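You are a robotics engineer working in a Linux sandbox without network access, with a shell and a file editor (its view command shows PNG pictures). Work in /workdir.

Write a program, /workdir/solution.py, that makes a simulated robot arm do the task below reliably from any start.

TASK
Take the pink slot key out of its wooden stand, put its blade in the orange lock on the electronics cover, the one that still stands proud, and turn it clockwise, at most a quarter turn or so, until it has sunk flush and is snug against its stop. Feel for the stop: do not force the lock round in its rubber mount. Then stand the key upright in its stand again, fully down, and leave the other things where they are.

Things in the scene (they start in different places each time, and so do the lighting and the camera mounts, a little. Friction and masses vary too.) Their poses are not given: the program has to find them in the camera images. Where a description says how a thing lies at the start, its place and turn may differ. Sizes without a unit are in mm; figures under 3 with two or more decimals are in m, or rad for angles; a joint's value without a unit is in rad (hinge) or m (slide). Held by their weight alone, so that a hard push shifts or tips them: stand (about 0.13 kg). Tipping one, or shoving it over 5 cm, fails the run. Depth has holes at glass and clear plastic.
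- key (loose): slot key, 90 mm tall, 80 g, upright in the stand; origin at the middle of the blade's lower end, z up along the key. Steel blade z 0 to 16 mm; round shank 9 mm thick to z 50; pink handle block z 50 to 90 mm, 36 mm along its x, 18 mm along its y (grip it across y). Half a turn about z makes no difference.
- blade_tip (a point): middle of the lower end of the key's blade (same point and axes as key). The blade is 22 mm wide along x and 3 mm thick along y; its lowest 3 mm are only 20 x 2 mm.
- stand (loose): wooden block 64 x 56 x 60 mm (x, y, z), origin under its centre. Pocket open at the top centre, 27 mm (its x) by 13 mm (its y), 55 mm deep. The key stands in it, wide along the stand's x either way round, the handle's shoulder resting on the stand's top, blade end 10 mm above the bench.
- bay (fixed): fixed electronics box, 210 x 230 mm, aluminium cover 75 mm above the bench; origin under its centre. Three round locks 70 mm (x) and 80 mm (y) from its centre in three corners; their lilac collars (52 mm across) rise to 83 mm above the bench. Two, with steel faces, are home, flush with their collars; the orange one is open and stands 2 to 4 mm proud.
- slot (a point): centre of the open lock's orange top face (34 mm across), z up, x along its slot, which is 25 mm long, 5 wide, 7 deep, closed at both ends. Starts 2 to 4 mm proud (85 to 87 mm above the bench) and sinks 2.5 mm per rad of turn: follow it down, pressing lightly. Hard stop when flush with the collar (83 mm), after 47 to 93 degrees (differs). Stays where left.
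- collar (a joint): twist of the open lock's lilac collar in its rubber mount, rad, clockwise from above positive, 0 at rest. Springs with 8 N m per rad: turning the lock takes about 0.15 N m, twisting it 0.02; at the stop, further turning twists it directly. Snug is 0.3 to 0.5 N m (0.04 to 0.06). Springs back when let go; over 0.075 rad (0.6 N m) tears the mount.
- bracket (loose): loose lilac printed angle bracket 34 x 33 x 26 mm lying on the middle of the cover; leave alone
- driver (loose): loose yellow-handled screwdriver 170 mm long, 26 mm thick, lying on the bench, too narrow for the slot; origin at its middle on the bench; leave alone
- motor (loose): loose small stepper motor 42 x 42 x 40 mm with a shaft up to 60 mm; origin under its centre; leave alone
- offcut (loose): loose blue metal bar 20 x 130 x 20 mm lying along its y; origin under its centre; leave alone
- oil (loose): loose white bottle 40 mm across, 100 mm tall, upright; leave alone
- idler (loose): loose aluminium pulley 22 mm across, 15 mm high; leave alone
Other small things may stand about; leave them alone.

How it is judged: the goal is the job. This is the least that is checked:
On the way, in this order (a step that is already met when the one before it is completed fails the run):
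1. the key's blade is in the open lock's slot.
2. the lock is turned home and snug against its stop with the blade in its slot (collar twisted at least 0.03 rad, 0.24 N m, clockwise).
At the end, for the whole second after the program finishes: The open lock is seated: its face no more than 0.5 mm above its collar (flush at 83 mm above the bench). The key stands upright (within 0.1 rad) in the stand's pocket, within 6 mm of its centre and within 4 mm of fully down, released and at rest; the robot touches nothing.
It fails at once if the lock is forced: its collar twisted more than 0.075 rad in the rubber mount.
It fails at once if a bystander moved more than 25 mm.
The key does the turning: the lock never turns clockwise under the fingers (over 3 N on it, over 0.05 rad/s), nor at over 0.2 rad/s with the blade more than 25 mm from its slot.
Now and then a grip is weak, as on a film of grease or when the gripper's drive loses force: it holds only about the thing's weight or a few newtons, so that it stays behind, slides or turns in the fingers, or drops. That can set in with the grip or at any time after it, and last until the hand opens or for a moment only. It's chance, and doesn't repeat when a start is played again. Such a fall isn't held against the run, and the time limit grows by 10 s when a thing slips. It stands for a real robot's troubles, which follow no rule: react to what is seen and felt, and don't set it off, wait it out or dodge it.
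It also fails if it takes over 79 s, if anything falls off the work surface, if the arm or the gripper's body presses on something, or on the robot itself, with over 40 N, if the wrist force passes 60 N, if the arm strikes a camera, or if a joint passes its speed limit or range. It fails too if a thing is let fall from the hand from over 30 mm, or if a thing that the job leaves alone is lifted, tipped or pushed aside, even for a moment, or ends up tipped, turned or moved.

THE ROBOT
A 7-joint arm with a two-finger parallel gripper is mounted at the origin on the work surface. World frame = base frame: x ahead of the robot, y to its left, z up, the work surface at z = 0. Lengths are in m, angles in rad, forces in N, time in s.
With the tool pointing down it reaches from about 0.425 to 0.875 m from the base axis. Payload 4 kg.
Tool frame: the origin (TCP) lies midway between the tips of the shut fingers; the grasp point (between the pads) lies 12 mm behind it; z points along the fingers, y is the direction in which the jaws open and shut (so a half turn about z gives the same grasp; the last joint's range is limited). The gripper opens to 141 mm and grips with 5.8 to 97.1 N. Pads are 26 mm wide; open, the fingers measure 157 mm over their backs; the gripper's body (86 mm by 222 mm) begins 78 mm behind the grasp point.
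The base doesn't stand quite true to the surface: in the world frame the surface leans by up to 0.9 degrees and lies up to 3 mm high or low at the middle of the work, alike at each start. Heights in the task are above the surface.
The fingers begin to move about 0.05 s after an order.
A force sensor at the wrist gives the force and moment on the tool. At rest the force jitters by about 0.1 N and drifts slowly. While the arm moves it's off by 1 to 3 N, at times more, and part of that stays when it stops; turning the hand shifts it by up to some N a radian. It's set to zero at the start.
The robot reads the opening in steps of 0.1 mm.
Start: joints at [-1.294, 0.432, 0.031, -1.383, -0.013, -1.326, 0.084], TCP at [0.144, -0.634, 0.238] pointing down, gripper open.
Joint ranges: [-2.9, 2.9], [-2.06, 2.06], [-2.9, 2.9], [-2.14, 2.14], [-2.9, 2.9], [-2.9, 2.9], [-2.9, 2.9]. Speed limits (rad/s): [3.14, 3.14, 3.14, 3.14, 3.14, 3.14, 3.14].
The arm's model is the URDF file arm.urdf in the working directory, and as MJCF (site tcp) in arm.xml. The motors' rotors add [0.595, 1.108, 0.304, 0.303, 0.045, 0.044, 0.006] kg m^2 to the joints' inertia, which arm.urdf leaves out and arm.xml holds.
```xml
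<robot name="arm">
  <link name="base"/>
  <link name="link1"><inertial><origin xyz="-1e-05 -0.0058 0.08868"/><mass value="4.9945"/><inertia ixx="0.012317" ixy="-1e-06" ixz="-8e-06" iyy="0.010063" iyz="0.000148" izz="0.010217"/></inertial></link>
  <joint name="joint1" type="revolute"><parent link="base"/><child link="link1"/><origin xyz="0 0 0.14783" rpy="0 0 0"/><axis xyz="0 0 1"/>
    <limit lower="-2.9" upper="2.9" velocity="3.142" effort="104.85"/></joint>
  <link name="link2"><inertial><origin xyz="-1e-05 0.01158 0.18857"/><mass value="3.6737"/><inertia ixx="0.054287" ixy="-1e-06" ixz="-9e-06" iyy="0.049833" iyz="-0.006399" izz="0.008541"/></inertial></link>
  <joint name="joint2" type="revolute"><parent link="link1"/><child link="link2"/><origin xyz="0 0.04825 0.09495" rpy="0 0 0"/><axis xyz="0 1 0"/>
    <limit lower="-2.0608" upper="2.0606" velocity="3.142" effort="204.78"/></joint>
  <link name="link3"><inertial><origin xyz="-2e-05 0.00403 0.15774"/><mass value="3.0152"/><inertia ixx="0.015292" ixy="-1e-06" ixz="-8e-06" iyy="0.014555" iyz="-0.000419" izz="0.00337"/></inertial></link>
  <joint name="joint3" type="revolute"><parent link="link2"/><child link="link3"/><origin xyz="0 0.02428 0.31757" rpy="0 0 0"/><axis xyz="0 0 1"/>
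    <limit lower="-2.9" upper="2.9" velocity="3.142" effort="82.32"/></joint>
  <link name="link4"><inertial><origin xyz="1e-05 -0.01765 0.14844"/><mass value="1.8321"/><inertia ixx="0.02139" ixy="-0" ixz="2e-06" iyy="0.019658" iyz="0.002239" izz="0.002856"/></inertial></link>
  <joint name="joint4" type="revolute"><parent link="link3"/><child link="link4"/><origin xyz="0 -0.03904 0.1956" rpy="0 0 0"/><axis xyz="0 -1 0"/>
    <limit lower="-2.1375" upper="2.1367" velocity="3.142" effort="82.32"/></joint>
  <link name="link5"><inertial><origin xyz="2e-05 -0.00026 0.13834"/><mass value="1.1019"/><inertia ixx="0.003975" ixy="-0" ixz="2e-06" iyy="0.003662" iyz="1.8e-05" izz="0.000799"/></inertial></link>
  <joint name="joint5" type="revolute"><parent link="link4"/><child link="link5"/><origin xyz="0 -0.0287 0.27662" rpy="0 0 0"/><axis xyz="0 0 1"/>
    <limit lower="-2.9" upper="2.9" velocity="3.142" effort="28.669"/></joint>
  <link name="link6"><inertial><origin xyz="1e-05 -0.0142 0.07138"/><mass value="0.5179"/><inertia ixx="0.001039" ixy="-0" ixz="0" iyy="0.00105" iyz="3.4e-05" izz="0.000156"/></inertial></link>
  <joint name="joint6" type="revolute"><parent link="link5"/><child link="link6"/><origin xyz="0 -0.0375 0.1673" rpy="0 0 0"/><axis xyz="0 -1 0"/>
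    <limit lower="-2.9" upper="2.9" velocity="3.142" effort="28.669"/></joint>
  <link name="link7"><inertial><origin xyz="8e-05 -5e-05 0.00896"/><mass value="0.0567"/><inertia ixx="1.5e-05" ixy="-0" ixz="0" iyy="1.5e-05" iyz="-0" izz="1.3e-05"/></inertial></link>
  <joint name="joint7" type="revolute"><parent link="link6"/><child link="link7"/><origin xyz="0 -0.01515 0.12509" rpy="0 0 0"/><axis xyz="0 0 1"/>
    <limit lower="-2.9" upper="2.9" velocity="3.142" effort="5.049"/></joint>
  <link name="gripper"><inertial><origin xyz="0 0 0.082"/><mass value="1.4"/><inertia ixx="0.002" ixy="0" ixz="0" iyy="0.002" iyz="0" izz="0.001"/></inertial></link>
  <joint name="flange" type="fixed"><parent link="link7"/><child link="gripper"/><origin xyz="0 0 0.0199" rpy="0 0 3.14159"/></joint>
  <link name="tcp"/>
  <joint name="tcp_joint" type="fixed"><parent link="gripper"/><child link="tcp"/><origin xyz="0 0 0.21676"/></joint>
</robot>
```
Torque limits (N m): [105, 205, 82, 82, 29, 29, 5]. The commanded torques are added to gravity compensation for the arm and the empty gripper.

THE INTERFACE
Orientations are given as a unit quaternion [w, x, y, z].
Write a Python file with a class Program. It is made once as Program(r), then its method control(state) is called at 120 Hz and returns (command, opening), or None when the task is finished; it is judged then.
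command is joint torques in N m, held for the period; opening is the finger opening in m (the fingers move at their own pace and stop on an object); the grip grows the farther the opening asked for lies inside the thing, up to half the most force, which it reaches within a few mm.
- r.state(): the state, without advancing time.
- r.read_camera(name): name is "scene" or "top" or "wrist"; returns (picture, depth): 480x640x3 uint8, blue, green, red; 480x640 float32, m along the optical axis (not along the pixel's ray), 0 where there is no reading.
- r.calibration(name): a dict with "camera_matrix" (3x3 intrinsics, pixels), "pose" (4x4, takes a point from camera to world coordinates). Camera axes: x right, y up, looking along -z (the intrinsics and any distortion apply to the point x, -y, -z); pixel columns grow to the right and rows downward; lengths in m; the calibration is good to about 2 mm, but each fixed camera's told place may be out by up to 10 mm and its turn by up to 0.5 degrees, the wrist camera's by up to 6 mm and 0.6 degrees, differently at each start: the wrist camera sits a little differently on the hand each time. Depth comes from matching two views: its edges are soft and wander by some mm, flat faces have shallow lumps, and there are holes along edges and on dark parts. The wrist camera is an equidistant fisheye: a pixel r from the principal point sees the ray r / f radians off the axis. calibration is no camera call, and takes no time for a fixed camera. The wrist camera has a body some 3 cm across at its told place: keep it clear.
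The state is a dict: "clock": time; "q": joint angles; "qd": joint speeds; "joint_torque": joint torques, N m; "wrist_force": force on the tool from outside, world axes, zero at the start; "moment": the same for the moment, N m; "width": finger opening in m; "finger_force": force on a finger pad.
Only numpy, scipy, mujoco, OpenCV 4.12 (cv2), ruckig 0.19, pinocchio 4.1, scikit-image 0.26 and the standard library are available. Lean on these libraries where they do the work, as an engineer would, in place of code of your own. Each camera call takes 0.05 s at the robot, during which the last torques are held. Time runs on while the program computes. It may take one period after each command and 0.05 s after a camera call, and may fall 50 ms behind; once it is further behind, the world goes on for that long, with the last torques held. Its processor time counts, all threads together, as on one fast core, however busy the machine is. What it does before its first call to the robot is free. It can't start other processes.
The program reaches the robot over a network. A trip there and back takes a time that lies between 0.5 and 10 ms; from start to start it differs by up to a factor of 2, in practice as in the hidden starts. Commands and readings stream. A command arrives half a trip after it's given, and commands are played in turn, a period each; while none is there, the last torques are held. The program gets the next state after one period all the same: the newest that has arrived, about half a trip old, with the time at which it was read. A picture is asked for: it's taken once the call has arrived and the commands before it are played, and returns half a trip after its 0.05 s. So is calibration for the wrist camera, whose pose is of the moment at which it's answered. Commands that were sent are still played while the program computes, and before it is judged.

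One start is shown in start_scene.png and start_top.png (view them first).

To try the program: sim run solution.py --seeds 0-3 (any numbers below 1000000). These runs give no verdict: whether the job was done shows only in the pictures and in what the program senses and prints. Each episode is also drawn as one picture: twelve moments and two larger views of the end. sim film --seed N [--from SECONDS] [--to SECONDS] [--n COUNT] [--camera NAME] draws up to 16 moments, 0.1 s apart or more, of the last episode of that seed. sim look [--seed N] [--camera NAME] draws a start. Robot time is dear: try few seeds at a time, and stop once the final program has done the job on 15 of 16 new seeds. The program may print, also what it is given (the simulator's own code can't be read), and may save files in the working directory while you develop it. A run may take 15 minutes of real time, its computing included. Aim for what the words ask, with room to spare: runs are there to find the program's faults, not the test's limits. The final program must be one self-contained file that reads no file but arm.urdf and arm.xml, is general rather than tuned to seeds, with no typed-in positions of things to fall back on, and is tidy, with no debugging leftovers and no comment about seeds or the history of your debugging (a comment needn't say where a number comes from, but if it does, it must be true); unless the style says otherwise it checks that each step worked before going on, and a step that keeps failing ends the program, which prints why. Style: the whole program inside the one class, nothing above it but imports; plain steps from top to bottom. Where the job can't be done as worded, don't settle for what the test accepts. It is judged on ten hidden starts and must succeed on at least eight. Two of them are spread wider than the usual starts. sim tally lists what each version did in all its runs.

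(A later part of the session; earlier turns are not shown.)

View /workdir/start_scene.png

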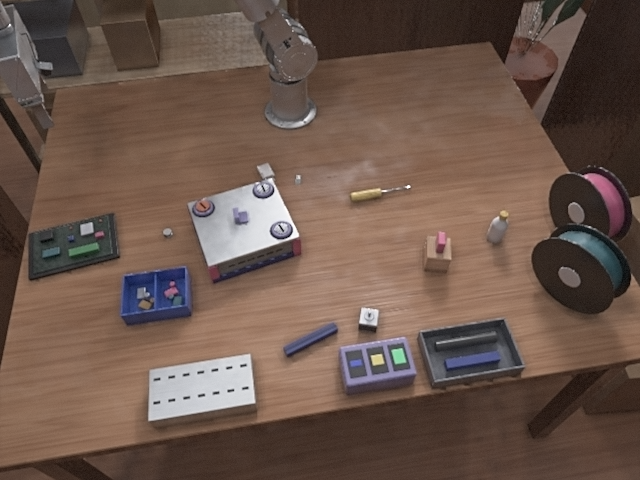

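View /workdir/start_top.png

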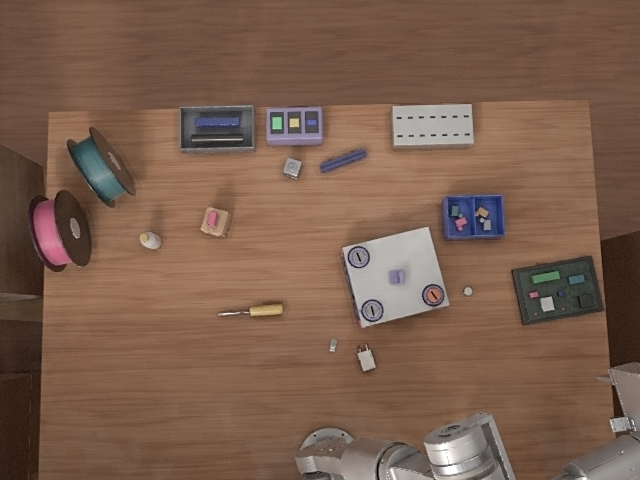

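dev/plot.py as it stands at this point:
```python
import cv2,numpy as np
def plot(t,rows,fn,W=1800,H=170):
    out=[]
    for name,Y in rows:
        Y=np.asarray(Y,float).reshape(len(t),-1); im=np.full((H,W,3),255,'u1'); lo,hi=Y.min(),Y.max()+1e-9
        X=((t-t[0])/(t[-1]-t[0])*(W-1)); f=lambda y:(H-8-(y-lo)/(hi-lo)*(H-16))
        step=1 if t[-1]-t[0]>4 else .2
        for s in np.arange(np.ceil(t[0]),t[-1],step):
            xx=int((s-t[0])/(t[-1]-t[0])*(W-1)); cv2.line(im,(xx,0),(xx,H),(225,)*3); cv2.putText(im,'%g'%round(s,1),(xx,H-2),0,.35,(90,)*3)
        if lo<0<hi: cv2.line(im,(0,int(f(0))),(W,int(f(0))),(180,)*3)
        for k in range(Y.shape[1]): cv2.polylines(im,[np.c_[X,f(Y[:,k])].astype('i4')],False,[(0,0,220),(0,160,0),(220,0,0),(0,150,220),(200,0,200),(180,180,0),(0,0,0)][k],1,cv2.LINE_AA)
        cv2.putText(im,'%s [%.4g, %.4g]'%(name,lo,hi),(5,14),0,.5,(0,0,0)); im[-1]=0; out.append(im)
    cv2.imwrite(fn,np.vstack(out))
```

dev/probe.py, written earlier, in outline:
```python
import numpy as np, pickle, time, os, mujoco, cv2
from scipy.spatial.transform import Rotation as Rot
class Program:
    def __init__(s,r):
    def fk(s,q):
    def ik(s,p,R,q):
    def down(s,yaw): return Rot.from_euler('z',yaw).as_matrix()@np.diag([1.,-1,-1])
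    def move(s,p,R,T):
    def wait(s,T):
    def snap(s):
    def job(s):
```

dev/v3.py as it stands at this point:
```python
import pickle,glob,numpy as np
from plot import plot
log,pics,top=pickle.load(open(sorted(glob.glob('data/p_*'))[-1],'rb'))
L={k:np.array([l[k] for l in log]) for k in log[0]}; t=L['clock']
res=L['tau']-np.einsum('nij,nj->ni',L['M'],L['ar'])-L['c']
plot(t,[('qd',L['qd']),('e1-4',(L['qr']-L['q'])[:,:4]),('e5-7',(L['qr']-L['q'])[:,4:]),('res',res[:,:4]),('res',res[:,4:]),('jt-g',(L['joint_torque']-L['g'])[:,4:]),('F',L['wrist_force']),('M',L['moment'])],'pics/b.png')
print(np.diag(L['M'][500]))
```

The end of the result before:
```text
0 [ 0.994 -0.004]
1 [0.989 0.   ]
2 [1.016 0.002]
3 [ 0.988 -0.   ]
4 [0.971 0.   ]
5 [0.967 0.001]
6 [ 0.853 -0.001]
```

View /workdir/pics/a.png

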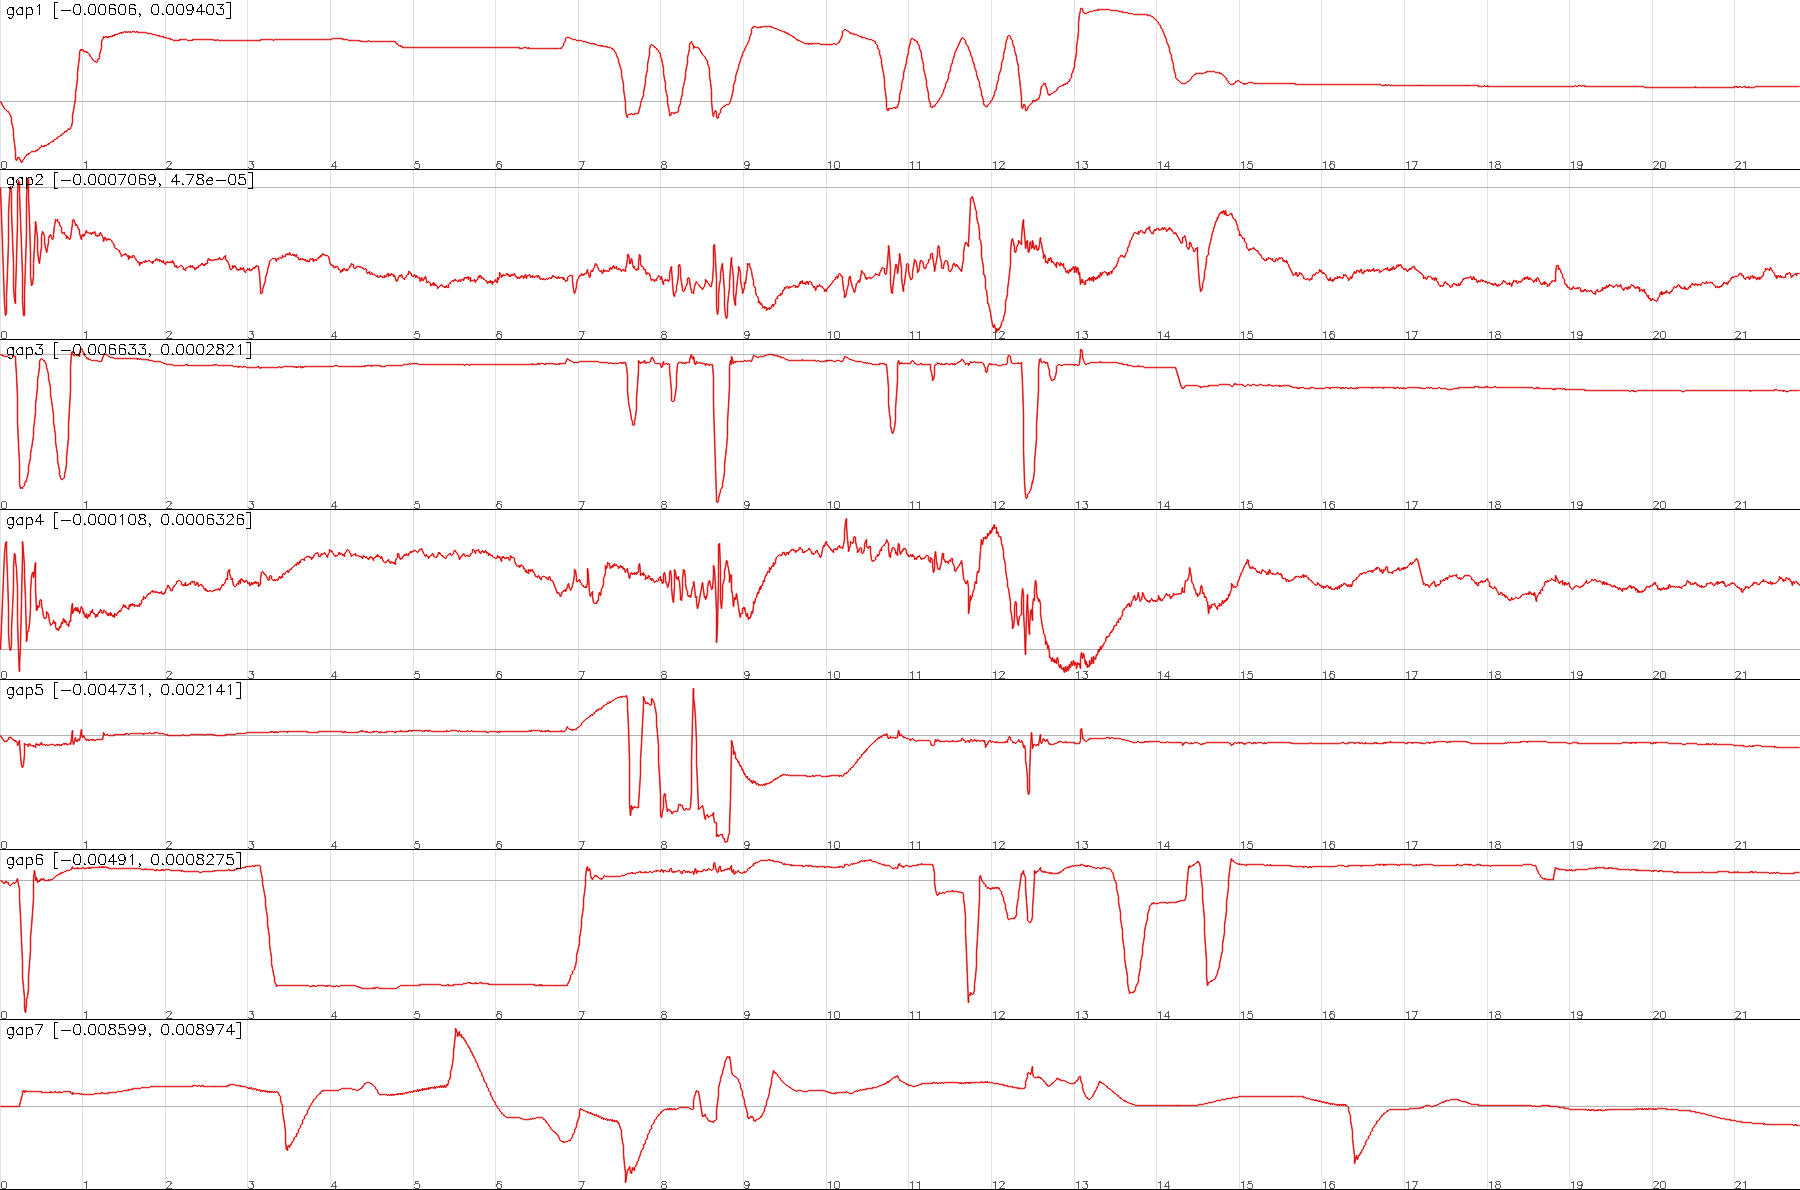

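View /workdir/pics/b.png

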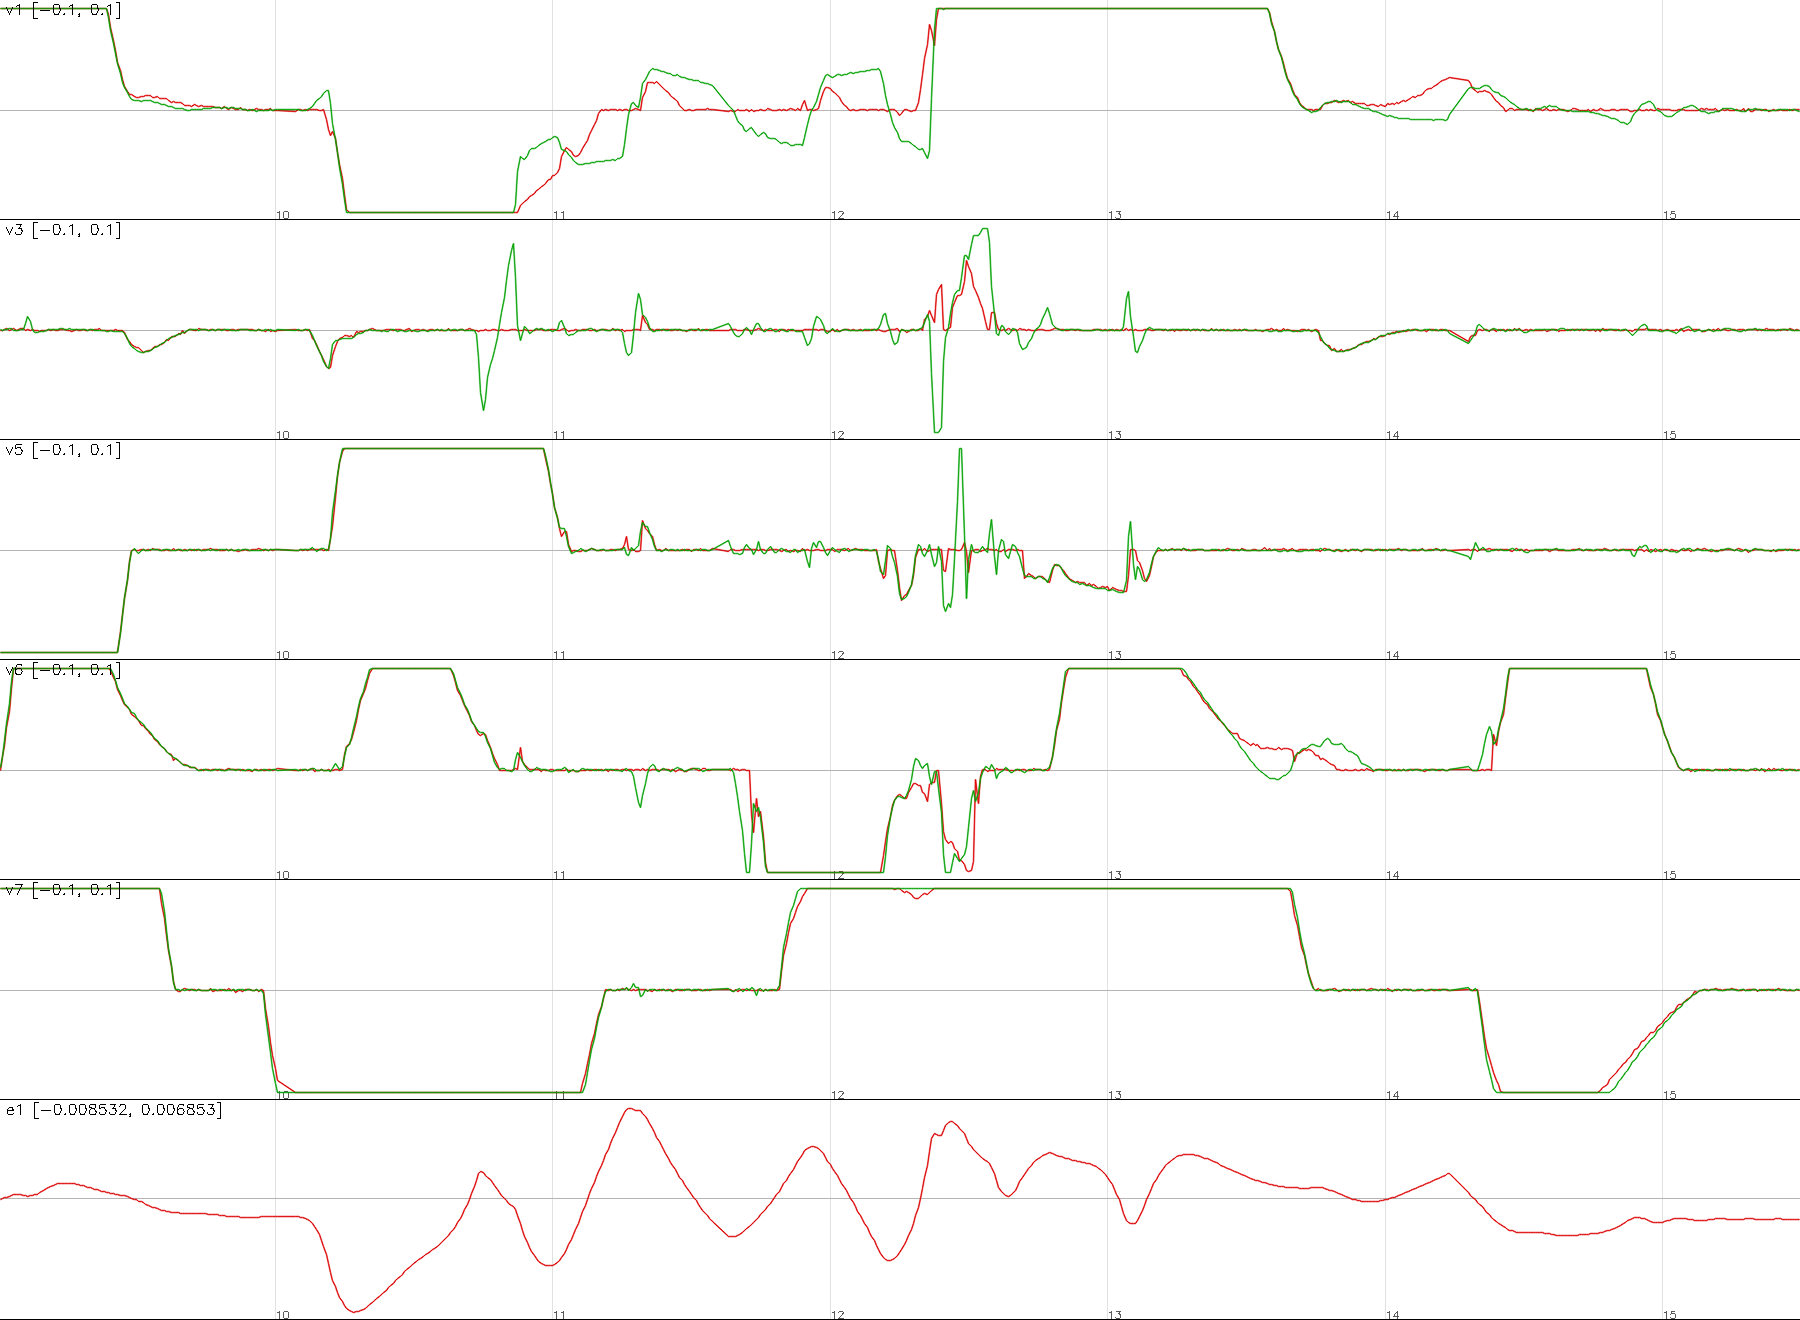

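```bash
cd /workdir; cat > dev/v6.py <<'E'
import pickle,glob,numpy as np,cv2
np.set_printoptions(precision=2,suppress=True,linewidth=160)
log,pics,top=pickle.load(open(sorted(glob.glob('data/p_*'))[-1],'rb'))
def crop(im): return cv2.resize(im[215:345,250:380],None,fx=3.5,fy=3.5,interpolation=cv2.INTER_CUBIC)
def dcol(dp):
    c=np.median(dp[260:290,300:330]); w=cv2.applyColorMap(np.clip((dp-c+.02)/.07*255,0,255).astype('u1'),cv2.COLORMAP_TURBO);w[dp==0]=0;return w
ids=[1,2,7,8]
cv2.imwrite('pics/a.png',np.vstack([np.hstack([crop(pics[i][0]) for i in ids]),np.hstack([crop(dcol(pics[i][1])) for i in ids]),np.hstack([crop(cv2.cvtColor(pics[i][0],cv2.COLOR_BGR2HSV)) for i in ids])]))
for i,(u,v) in [(1,(308,255)),(1,(308,272)),(1,(308,238)),(7,(312,290)),(7,(312,260)),(7,(285,270)),(7,(100,100))]: print(pics[i][0][v,u],cv2.cvtColor(pics[i][0],cv2.COLOR_BGR2HSV)[v,u],cv2.cvtColor(pics[i][0],cv2.COLOR_BGR2LAB)[v,u])
E
python dev/v6.py
```

View /workdir/pics/a.png

```text
[ 79 106 178] [  8 142 178] [133 154 155]
[23 34 64] [  8 163  64] [ 43 141 142]
[146 126 143] [146  35 146] [140 138 120]
[119 102 200] [175 125 200] [141 169 137]
[ 70  80 133] [  5 121 133] [102 149 143]
[115 146 194] [ 12 104 194] [164 142 151]
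[ 92 119 165] [ 11 113 165] [138 143 150]
```

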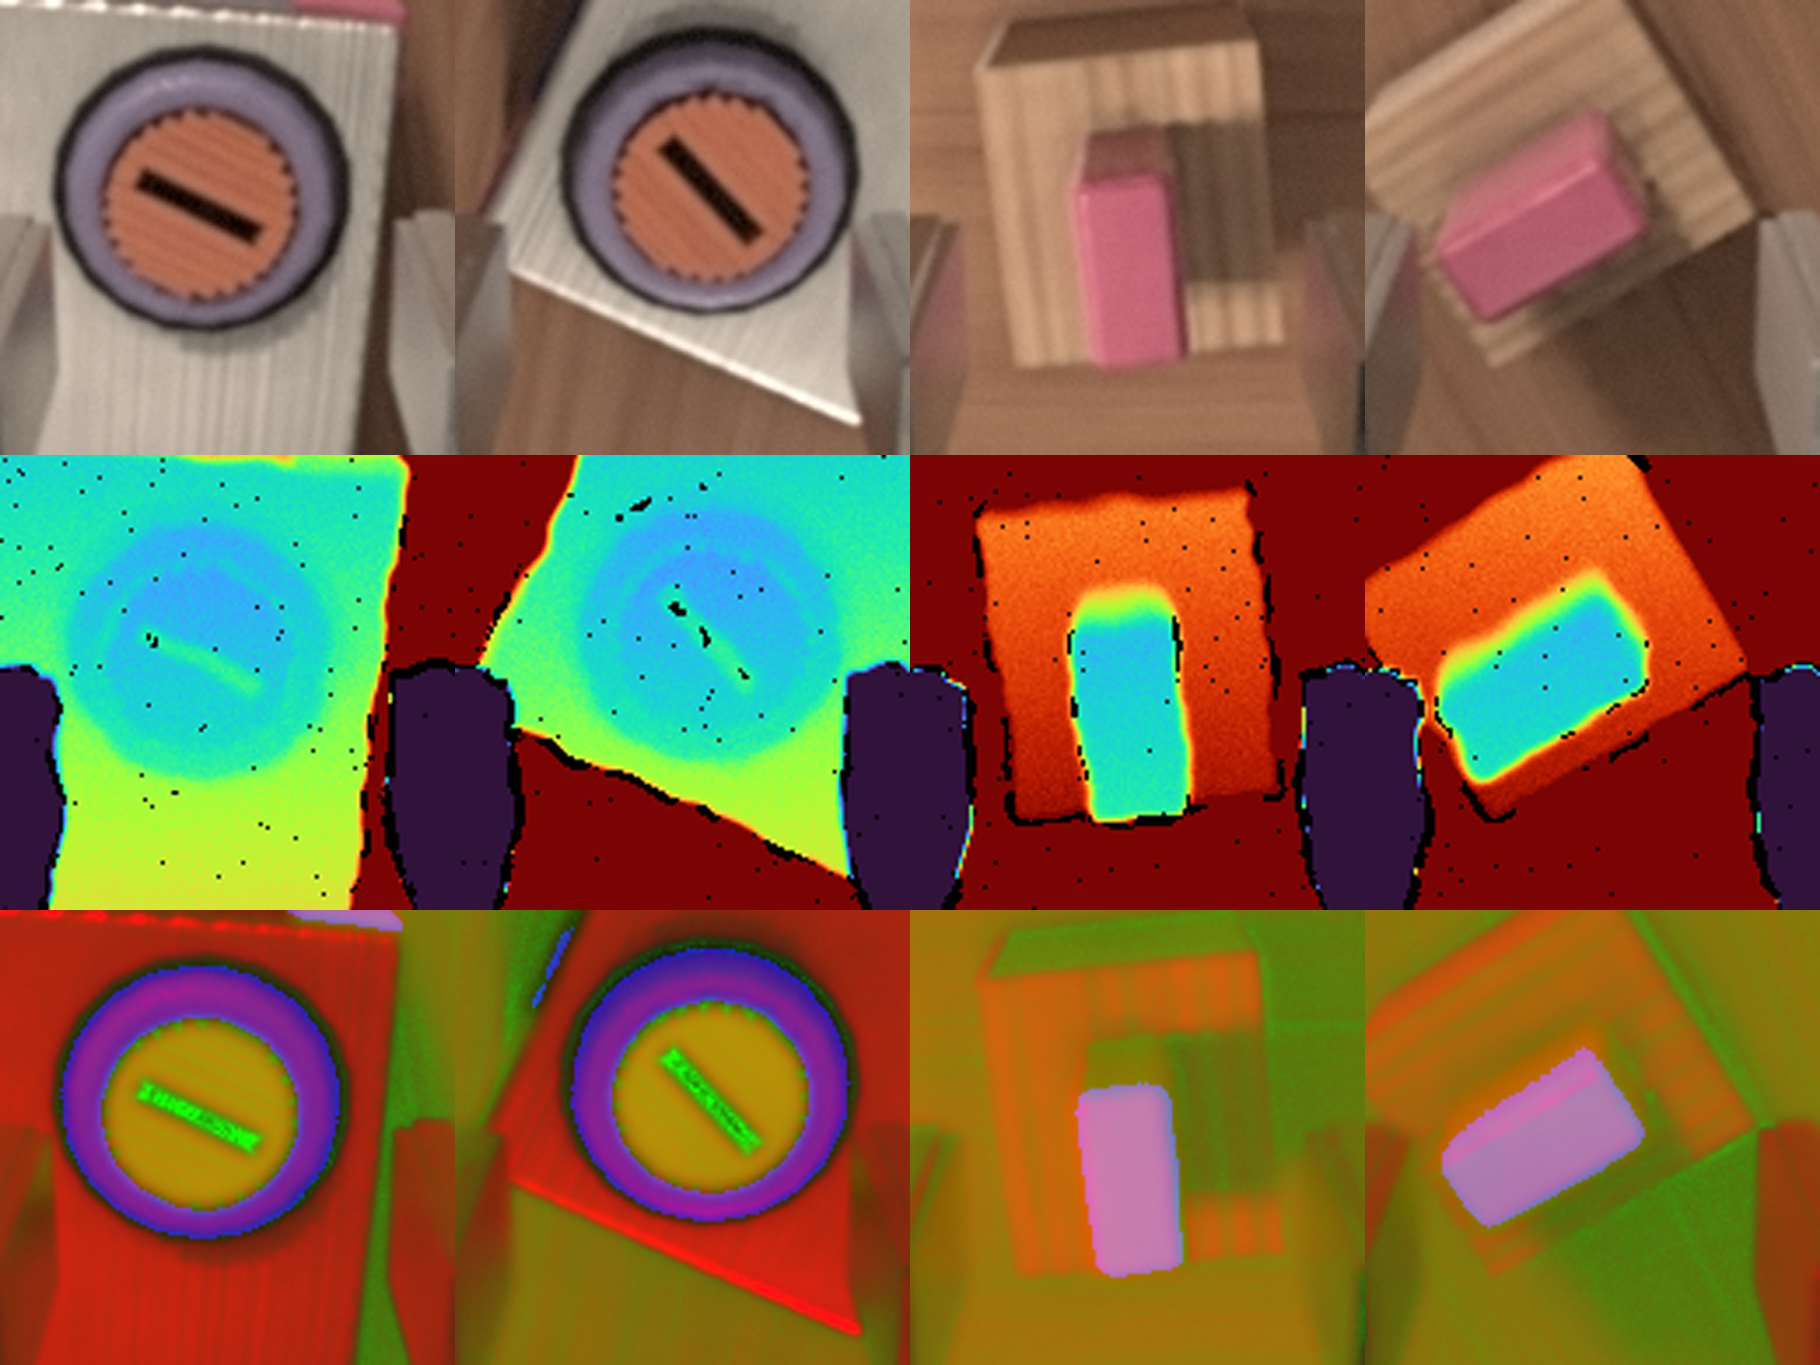

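```bash
cd /workdir; cat > dev/v7.py <<'E'
import pickle,glob,numpy as np,cv2,mujoco
from scipy.spatial.transform import Rotation as Rot
from scipy.optimize import least_squares
from scipy import ndimage as ni
np.set_printoptions(precision=2,suppress=True,linewidth=160)
log,pics,top=pickle.load(open(sorted(glob.glob('data/p_*'))[0],'rb'))
m=mujoco.MjModel.from_xml_path('arm.xml');x=mujoco.MjData(m)
def fk(q):
    x.qpos[:]=q;mujoco.mj_kinematics(m,x);T=np.eye(4);T[:3,:3]=x.site_xmat[0].reshape(3,3);T[:3,3]=x.site_xpos[0];return T
X0=np.linalg.inv(fk(pics[0][4]['q']))@pics[0][2]['pose'];K=pics[0][2]['camera_matrix']
v,u=np.mgrid[:480,:640];a=(u-K[0,2])/K[0,0];b=-(v-K[1,2])/K[1,1];th=np.hypot(a,b);s=np.tan(th)/th
rays=np.stack([a*s,b*s,-np.ones_like(a)],-1)
obs=[]
for im,dp,c,q,st,qr in pics[:6]:
    T=fk(q+.15*(st['q']-q)); P=(rays*dp[...,None])@(T@X0)[:3,:3].T+(T@X0)[:3,3]
    h=cv2.cvtColor(im,cv2.COLOR_BGR2HSV)
    near=np.linalg.norm(P-[.6,-.04,.088],axis=-1)<.035
    o=near&(h[...,0]<14)&(h[...,1]>100)&(h[...,2]>90)
    lab,n=ni.label(o); o=lab==np.argmax(np.bincount(lab[o])); f=ni.binary_fill_holes(o)
    lab,n=ni.label(f&~o); sl=lab==np.argmax(np.bincount(lab[lab>0])); reg=ni.binary_dilation(sl,iterations=2)
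    R=im[...,2].astype(float); hi=np.median(R[o]); lo=np.percentile(R[sl],20); w=np.clip((hi*.85-R[reg])/(hi*.85-lo*1.5),0,1)
    face=ni.binary_erosion(o,iterations=3)&(dp>0); z=np.median(P[face][:,2])
    C=T@X0; d=rays[reg]@C[:3,:3].T; p=C[:3,3]+d*((z-C[2,3])/d[:,2])[:,None]; c=w@p/w.sum(); ev,V=np.linalg.eigh(((p-c).T*w)@(p-c)/w.sum())
    print(c*1e3,np.sqrt(12*np.abs(ev))*1e3,np.degrees(np.arctan(V[1,2]/V[0,2])),np.std(P[face][:,2])*1e3)
    obs.append((T,C[:3,:3].T@(c-C[:3,3])))
def run(ids,sc=False):
    def res(y,ids=ids,pr=True):
        X=X0.copy();X[:3,3]+=y[:3];X[:3,:3]=Rot.from_rotvec(y[3:6]).as_matrix()@X[:3,:3]
        r=[((T@X)@np.r_[p,1])[:3]-y[6:9] for T,p in [obs[i] for i in ids]]
        return np.r_[(np.array(r)/[.0001,.0001,.0003]).ravel(),y[:3]/.003,y[3:6]/.005] if pr else np.array(r)*1e3
    y=least_squares(res,np.zeros(9),x_scale=1e-3).x; print(ids,y*1e3); print(res(y,range(6),False))
run([0,1,2,5]);run([0,1,2,3,4,5])
E
python dev/v7.py
cat > dev/local.py <<'E'
import mujoco,numpy as np,re
FC=np.array([1.9,5.5,2.2,2.5,.5,.63,.148]);FL=np.array([0,.123,.085,.06,.09,.1,0]);FV=np.array([2,3,1.2,1.2,.6,.58,.415])
B=np.array([3.5,3.5,3.2,3,2.7,2.6,2.5])*1e-3;KS=np.array([6000,11000,4000,4000,1200,1200,100.]);DS=np.array([12,20,8,8,1.5,1.5,.1])
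SC=np.array([.994,.989,.99,.988,.971,.967,.853])
class Sim:
    def __init__(s,q0,delay=1,lean=(0,.008),fs=1.):
        x=open('/workdir/arm.xml').read()
        def rep(m):
            i=int(m[1])-1
            return f'<joint name="m{i}" axis="{m[2]}" armature="{m[3]}" damping="{FV[i]}" frictionloss="1" solreffriction="0.002 1" solimpfriction="0.999 0.9999 0.001"/><joint name="b{i}" axis="{m[2]}" armature="0.0001" frictionloss="{[.02,.02,.02,.02,.02,.02,.005][i]}" solreffriction="0.002 1" solimpfriction="0.99 0.999 0.001"/>'
        x=re.sub(r'<joint name="joint(\d)" axis="([^"]*)" range="[^"]*" armature="([^"]*)"/>',rep,x)
        x=x.replace('<worldbody>',f'<option timestep="{1/1920}" gravity="{9.81*lean[0]} {9.81*lean[1]} -9.81"/><worldbody>')
        s.m=mujoco.MjModel.from_xml_string(x);s.d=mujoco.MjData(s.m);s.g=mujoco.MjData(s.m);s.d.qpos[::2]=q0;s.Q=[np.zeros(7)]*delay;s.fs=fs;s.rng=np.random.default_rng(0);s.F=np.zeros(3)
        for i in range(120): s.step(np.zeros(7))
    def step(s,tau):
        s.Q.append(tau);tau=s.Q.pop(0);d=s.d
        s.g.qpos[:]=d.qpos;mujoco.mj_forward(s.m,s.g);g=s.g.qfrc_bias[::2].copy()
        s.m.dof_frictionloss[::2]=(FC+FL*np.abs(g))*s.fs
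        for k in range(16):
            b=d.qpos[1::2];p=b-np.clip(b,-B,B)
            d.qfrc_applied[::2]=tau+g;d.qfrc_applied[1::2]=-KS*p-DS*d.qvel[1::2]*(p!=0)
            mujoco.mj_step(s.m,d)
    def state(s):
        d=s.d;return dict(clock=d.time,q=d.qpos[::2]+d.qpos[1::2]+s.rng.normal(0,5e-6,7),qd=d.qvel[::2]*SC+s.rng.normal(0,7e-4,7))
E
cat > dev/tune.py <<'E'
import sys,numpy as np,mujoco
from local import *; from plot import plot; from probe import Program as P, DT
np.set_printoptions(precision=2,suppress=True,linewidth=160)
class C(P):
    def __init__(s,sim,par):
        s.m=mujoco.MjModel.from_xml_path('arm.xml'); s.d=mujoco.MjData(s.m); s.st=sim.state(); s.par=par
        s.qr=s.st['q'].copy(); s.vr=np.zeros(7); s.ar=np.zeros(7); s.I=np.zeros(7); s.log=[]; s.g=s.job(); s.fine=0; s.qp=s.qr.copy(); s.vl=np.zeros(7); s.off=np.zeros(7)
    def mv(s,p,yaw,T,fine=0):
        q0=s.qr.copy(); q1=s.ik(np.array(p),s.down(yaw),q0); n=int(T/DT); s.fine=fine
        for i in range(1,n+1):
            u=i/n; s.qr=q0+(q1-q0)*(10*u**3-15*u**4+6*u**5); s.vr=(q1-q0)*30*u*u*(1-u)**2/T; s.ar=(q1-q0)*(60*u-180*u*u+120*u**3)/T/T
            yield
    def job(s):
        for (x,y,yaw) in [(.6,-.04,0),(.45,.3,.5),(.72,-.15,-.8)]:
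            yield from s.mv([x,y,.2],yaw,2.)
            yield from s.mv([x,y,.16],yaw,.8)
            s.fine=1
            yield from s.wait(.6)
            yield from s.mv([x,y,.145],yaw,1.,2)
            yield from s.mv([x+.002,y+.002,.145],yaw,.5,1)
            yield from s.wait(.5)
            yield from s.mv([x,y,.2],yaw,.8)
    def control(s,st):
        s.st=st
        try: next(s.g)
        except StopIteration: return None
        p=s.par
        s.d.qpos[:]=st['q']; s.d.qvel[:]=0; s.d.qacc[:]=0; mujoco.mj_inverse(s.m,s.d); g=s.d.qfrc_inverse.copy()
        s.d.qvel[:]=s.vr; s.d.qacc[:]=s.ar; mujoco.mj_inverse(s.m,s.d); ff=s.d.qfrc_inverse-g
        e=s.qr-st['q']; v=st['qd']/SC
        a,A,J=s.fk(st['q'])
        if p['j5']:
            e[4]+=np.clip(e[0],-.006,.006)*(J[:3,0]@J[:3,4])/(J[:3,4]@J[:3,4])*p['j5']
        vc=s.vr+p['lam']*e
        fr=(FC+FL*np.abs(g))
        s.I=np.clip(s.I+p['ki']*(vc-v)*DT,-.5*fr,.5*fr)
        tau=ff+FV*vc+p['fc']*fr*np.tanh(vc/p['v0'])+p['kd']*(vc-v)+s.I
        s.log.append(dict(st,e=s.qr-st['q'],tau=tau,x=(a-s.fk(s.qr)[0])*1e3,fine=s.fine))
        return tau
def run(par,delay=1,lean=(0,.008),fs=1,fn=None):
    sim=Sim([-1.29,.43,0,-1.38,0,-1.33,.08],delay,lean,fs);c=C(sim,par)
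    while (t:=c.control(sim.state())) is not None: sim.step(t)
    L={k:np.array([l[k] for l in c.log]) for k in c.log[0]}
    if fn: plot(L['clock'],[('x',np.clip(L['x'],-3,3)),('fine',L['fine']),('e1',L['e'][:,[0,2]]),('e',L['e'][:,[1,3,4,5]]),('e7',L['e'][:,6]),('tau',L['tau'][:,:4]),('tau',L['tau'][:,4:])],fn)
    k=L['fine']==2; return np.r_[np.sqrt((L['x'][k]**2).mean(0)),np.abs(L['x'][k]).max(0),np.abs(L['x']).max(0),np.abs(np.diff(L['tau'],axis=0)).mean(0)[:4]]
base=dict(j5=0,lam=np.array([4,12,8,12,12,12,12.]),kd=np.array([40,80,25,30,3,3,.25]),fc=.85,v0=np.array([.004,.004,.004,.004,.008,.008,.02]))
base['ki']=base['kd']*10
if __name__=='__main__':
    print(run(base,fn='pics/b.png'))
    for ch in [{},dict(j5=1),dict(lam=np.array([2,12,8,12,12,12,12.])),dict(lam=np.array([8,12,8,12,12,12,12.])),dict(j5=1,lam=np.array([2,12,8,12,20,20,12.]))]:
        print(ch)
        for d,l in [(1,(0,.008)),(1,(0,0)),(2,(.005,-.004))]: print(run({**base,**ch},d,l))
E
time python dev/tune.py
```

View /workdir/pics/b.png

```text
[592.98 -41.96  90.37] [ 0.    4.13 23.76] -35.95643225684838 0.7031314980173593
[597.2  -44.39  90.46] [ 0.    4.15 23.79] -35.99920599305435 0.6676035652826269
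[594.51 -37.46  90.24] [ 0.    4.26 23.87] -35.75436437744164 0.669385132928156
[593.46 -43.25  89.7 ] [ 0.    4.2  23.92] -36.127917020257144 0.7567682812457744
[592.78 -41.17  90.67] [ 0.    4.04 23.96] -35.74908616657045 0.7231201148391637
[593.62 -42.79  90.18] [ 0.    4.24 24.45] -36.15296348751434 0.6842243804358502
[0, 1, 2, 5] [  1.58  -3.29   0.88  -8.83   7.63   3.65 596.62 -40.77  88.87]
[[ 0.04 -0.03  0.04]
 [-0.24  0.04  0.08]
 [-0.01  0.24 -0.03]
 [-0.   -0.32  0.13]
 [-0.2   0.14 -0.11]
 [ 0.21 -0.25 -0.09]]
[0, 1, 2, 3, 4, 5] [  1.7   -2.98   1.66  -8.45   7.21   6.93 596.59 -40.76  88.15]
[[ 0.07  0.01  0.02]
 [-0.23  0.08  0.07]
 [ 0.03  0.25 -0.05]
 [-0.03 -0.06  0.15]
 [-0.09 -0.06 -0.09]
 [ 0.25 -0.22 -0.11]]
[0.1  0.28 0.29 0.29 0.49 0.79 6.56 6.82 2.3  0.07 0.21 0.05 0.09]
{}
[0.1  0.28 0.29 0.29 0.49 0.79 6.56 6.82 2.3  0.07 0.21 0.05 0.09]
[0.54 1.68 0.29 1.31 3.67 0.86 8.99 5.68 2.33 0.1  0.22 0.06 0.09]
[ 420.88  243.19  475.96 1681.91 1261.77 1414.81 1977.97 1353.16 1416.62  699.47 3265.19  896.32 1855.97]
{'j5': 1}
[0.18 0.12 0.29 0.9  0.37 0.78 5.25 4.92 2.43 0.08 0.22 0.06 0.09]
[0.55 1.4  0.42 1.24 2.53 1.14 6.83 3.2  1.99 0.13 0.22 0.08 0.1 ]
[ 462.14  204.14  572.57 1684.85 1345.08 1416.47 1931.99 1448.42 1416.62  882.5  5106.09 5149.89 4135.53]
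{'lam': array([ 2., 12.,  8., 12., 12., 12., 12.])}
[0.14 0.55 0.29 0.33 1.08 0.86 7.01 7.01 2.32 0.07 0.21 0.06 0.09]
[0.21 0.64 0.29 0.81 1.03 0.83 9.68 5.5  2.35 0.07 0.2  0.05 0.09]
[ 437.44  204.31  578.81 1446.24 1121.83 1416.89 1989.16 1208.55 1417.13  915.71 7749.22 5745.4  4080.2 ]
{'lam': array([ 8., 12.,  8., 12., 12., 12., 12.])}
[0.48 1.64 0.28 1.61 4.93 0.69 6.03 6.21 2.28 0.12 0.23 0.08 0.1 ]
[0.82 1.83 0.29 2.44 4.62 0.72 8.24 4.72 2.2  0.19 0.25 0.11 0.11]
[ 423.89  222.71  543.74 1240.72 1078.54 1415.46 1812.65 1450.99 1416.76 1186.41 8442.34 5188.26 3966.03]
{'j5': 1, 'lam': array([ 2., 12.,  8., 12., 20., 20., 12.])}
[0.16 0.09 0.28 0.61 0.27 0.62 4.71 4.11 2.5  0.08 0.22 0.06 0.11]
[0.4  0.2  0.3  1.01 0.66 0.69 6.38 4.84 2.26 0.08 0.23 0.06 0.12]
[  586.87   343.87   715.88  1765.18  1322.37  1416.64  1940.19  1582.82  1416.91  1689.09 14277.15 12190.85  9145.51]
WARNING: Nan, Inf or huge value in QACC at DOF 1. The simulation is unstable. Time = 14.8224.

WARNING: Nan, Inf or huge value in QACC at DOF 1. The simulation is unstable. Time = 14.8083.

WARNING: Nan, Inf or huge value in QACC at DOF 1. The simulation is unstable. Time = 14.8703.

WARNING: Nan, Inf or huge value in QACC at DOF 1. The simulation is unstable. Time = 14.8333.

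WARNING: Nan, Inf or huge value in QACC at DOF 1. The simulation is unstable. Time = 9.8911.


real	0m14.686s
user	0m15.180s
sys	0m0.078s
```

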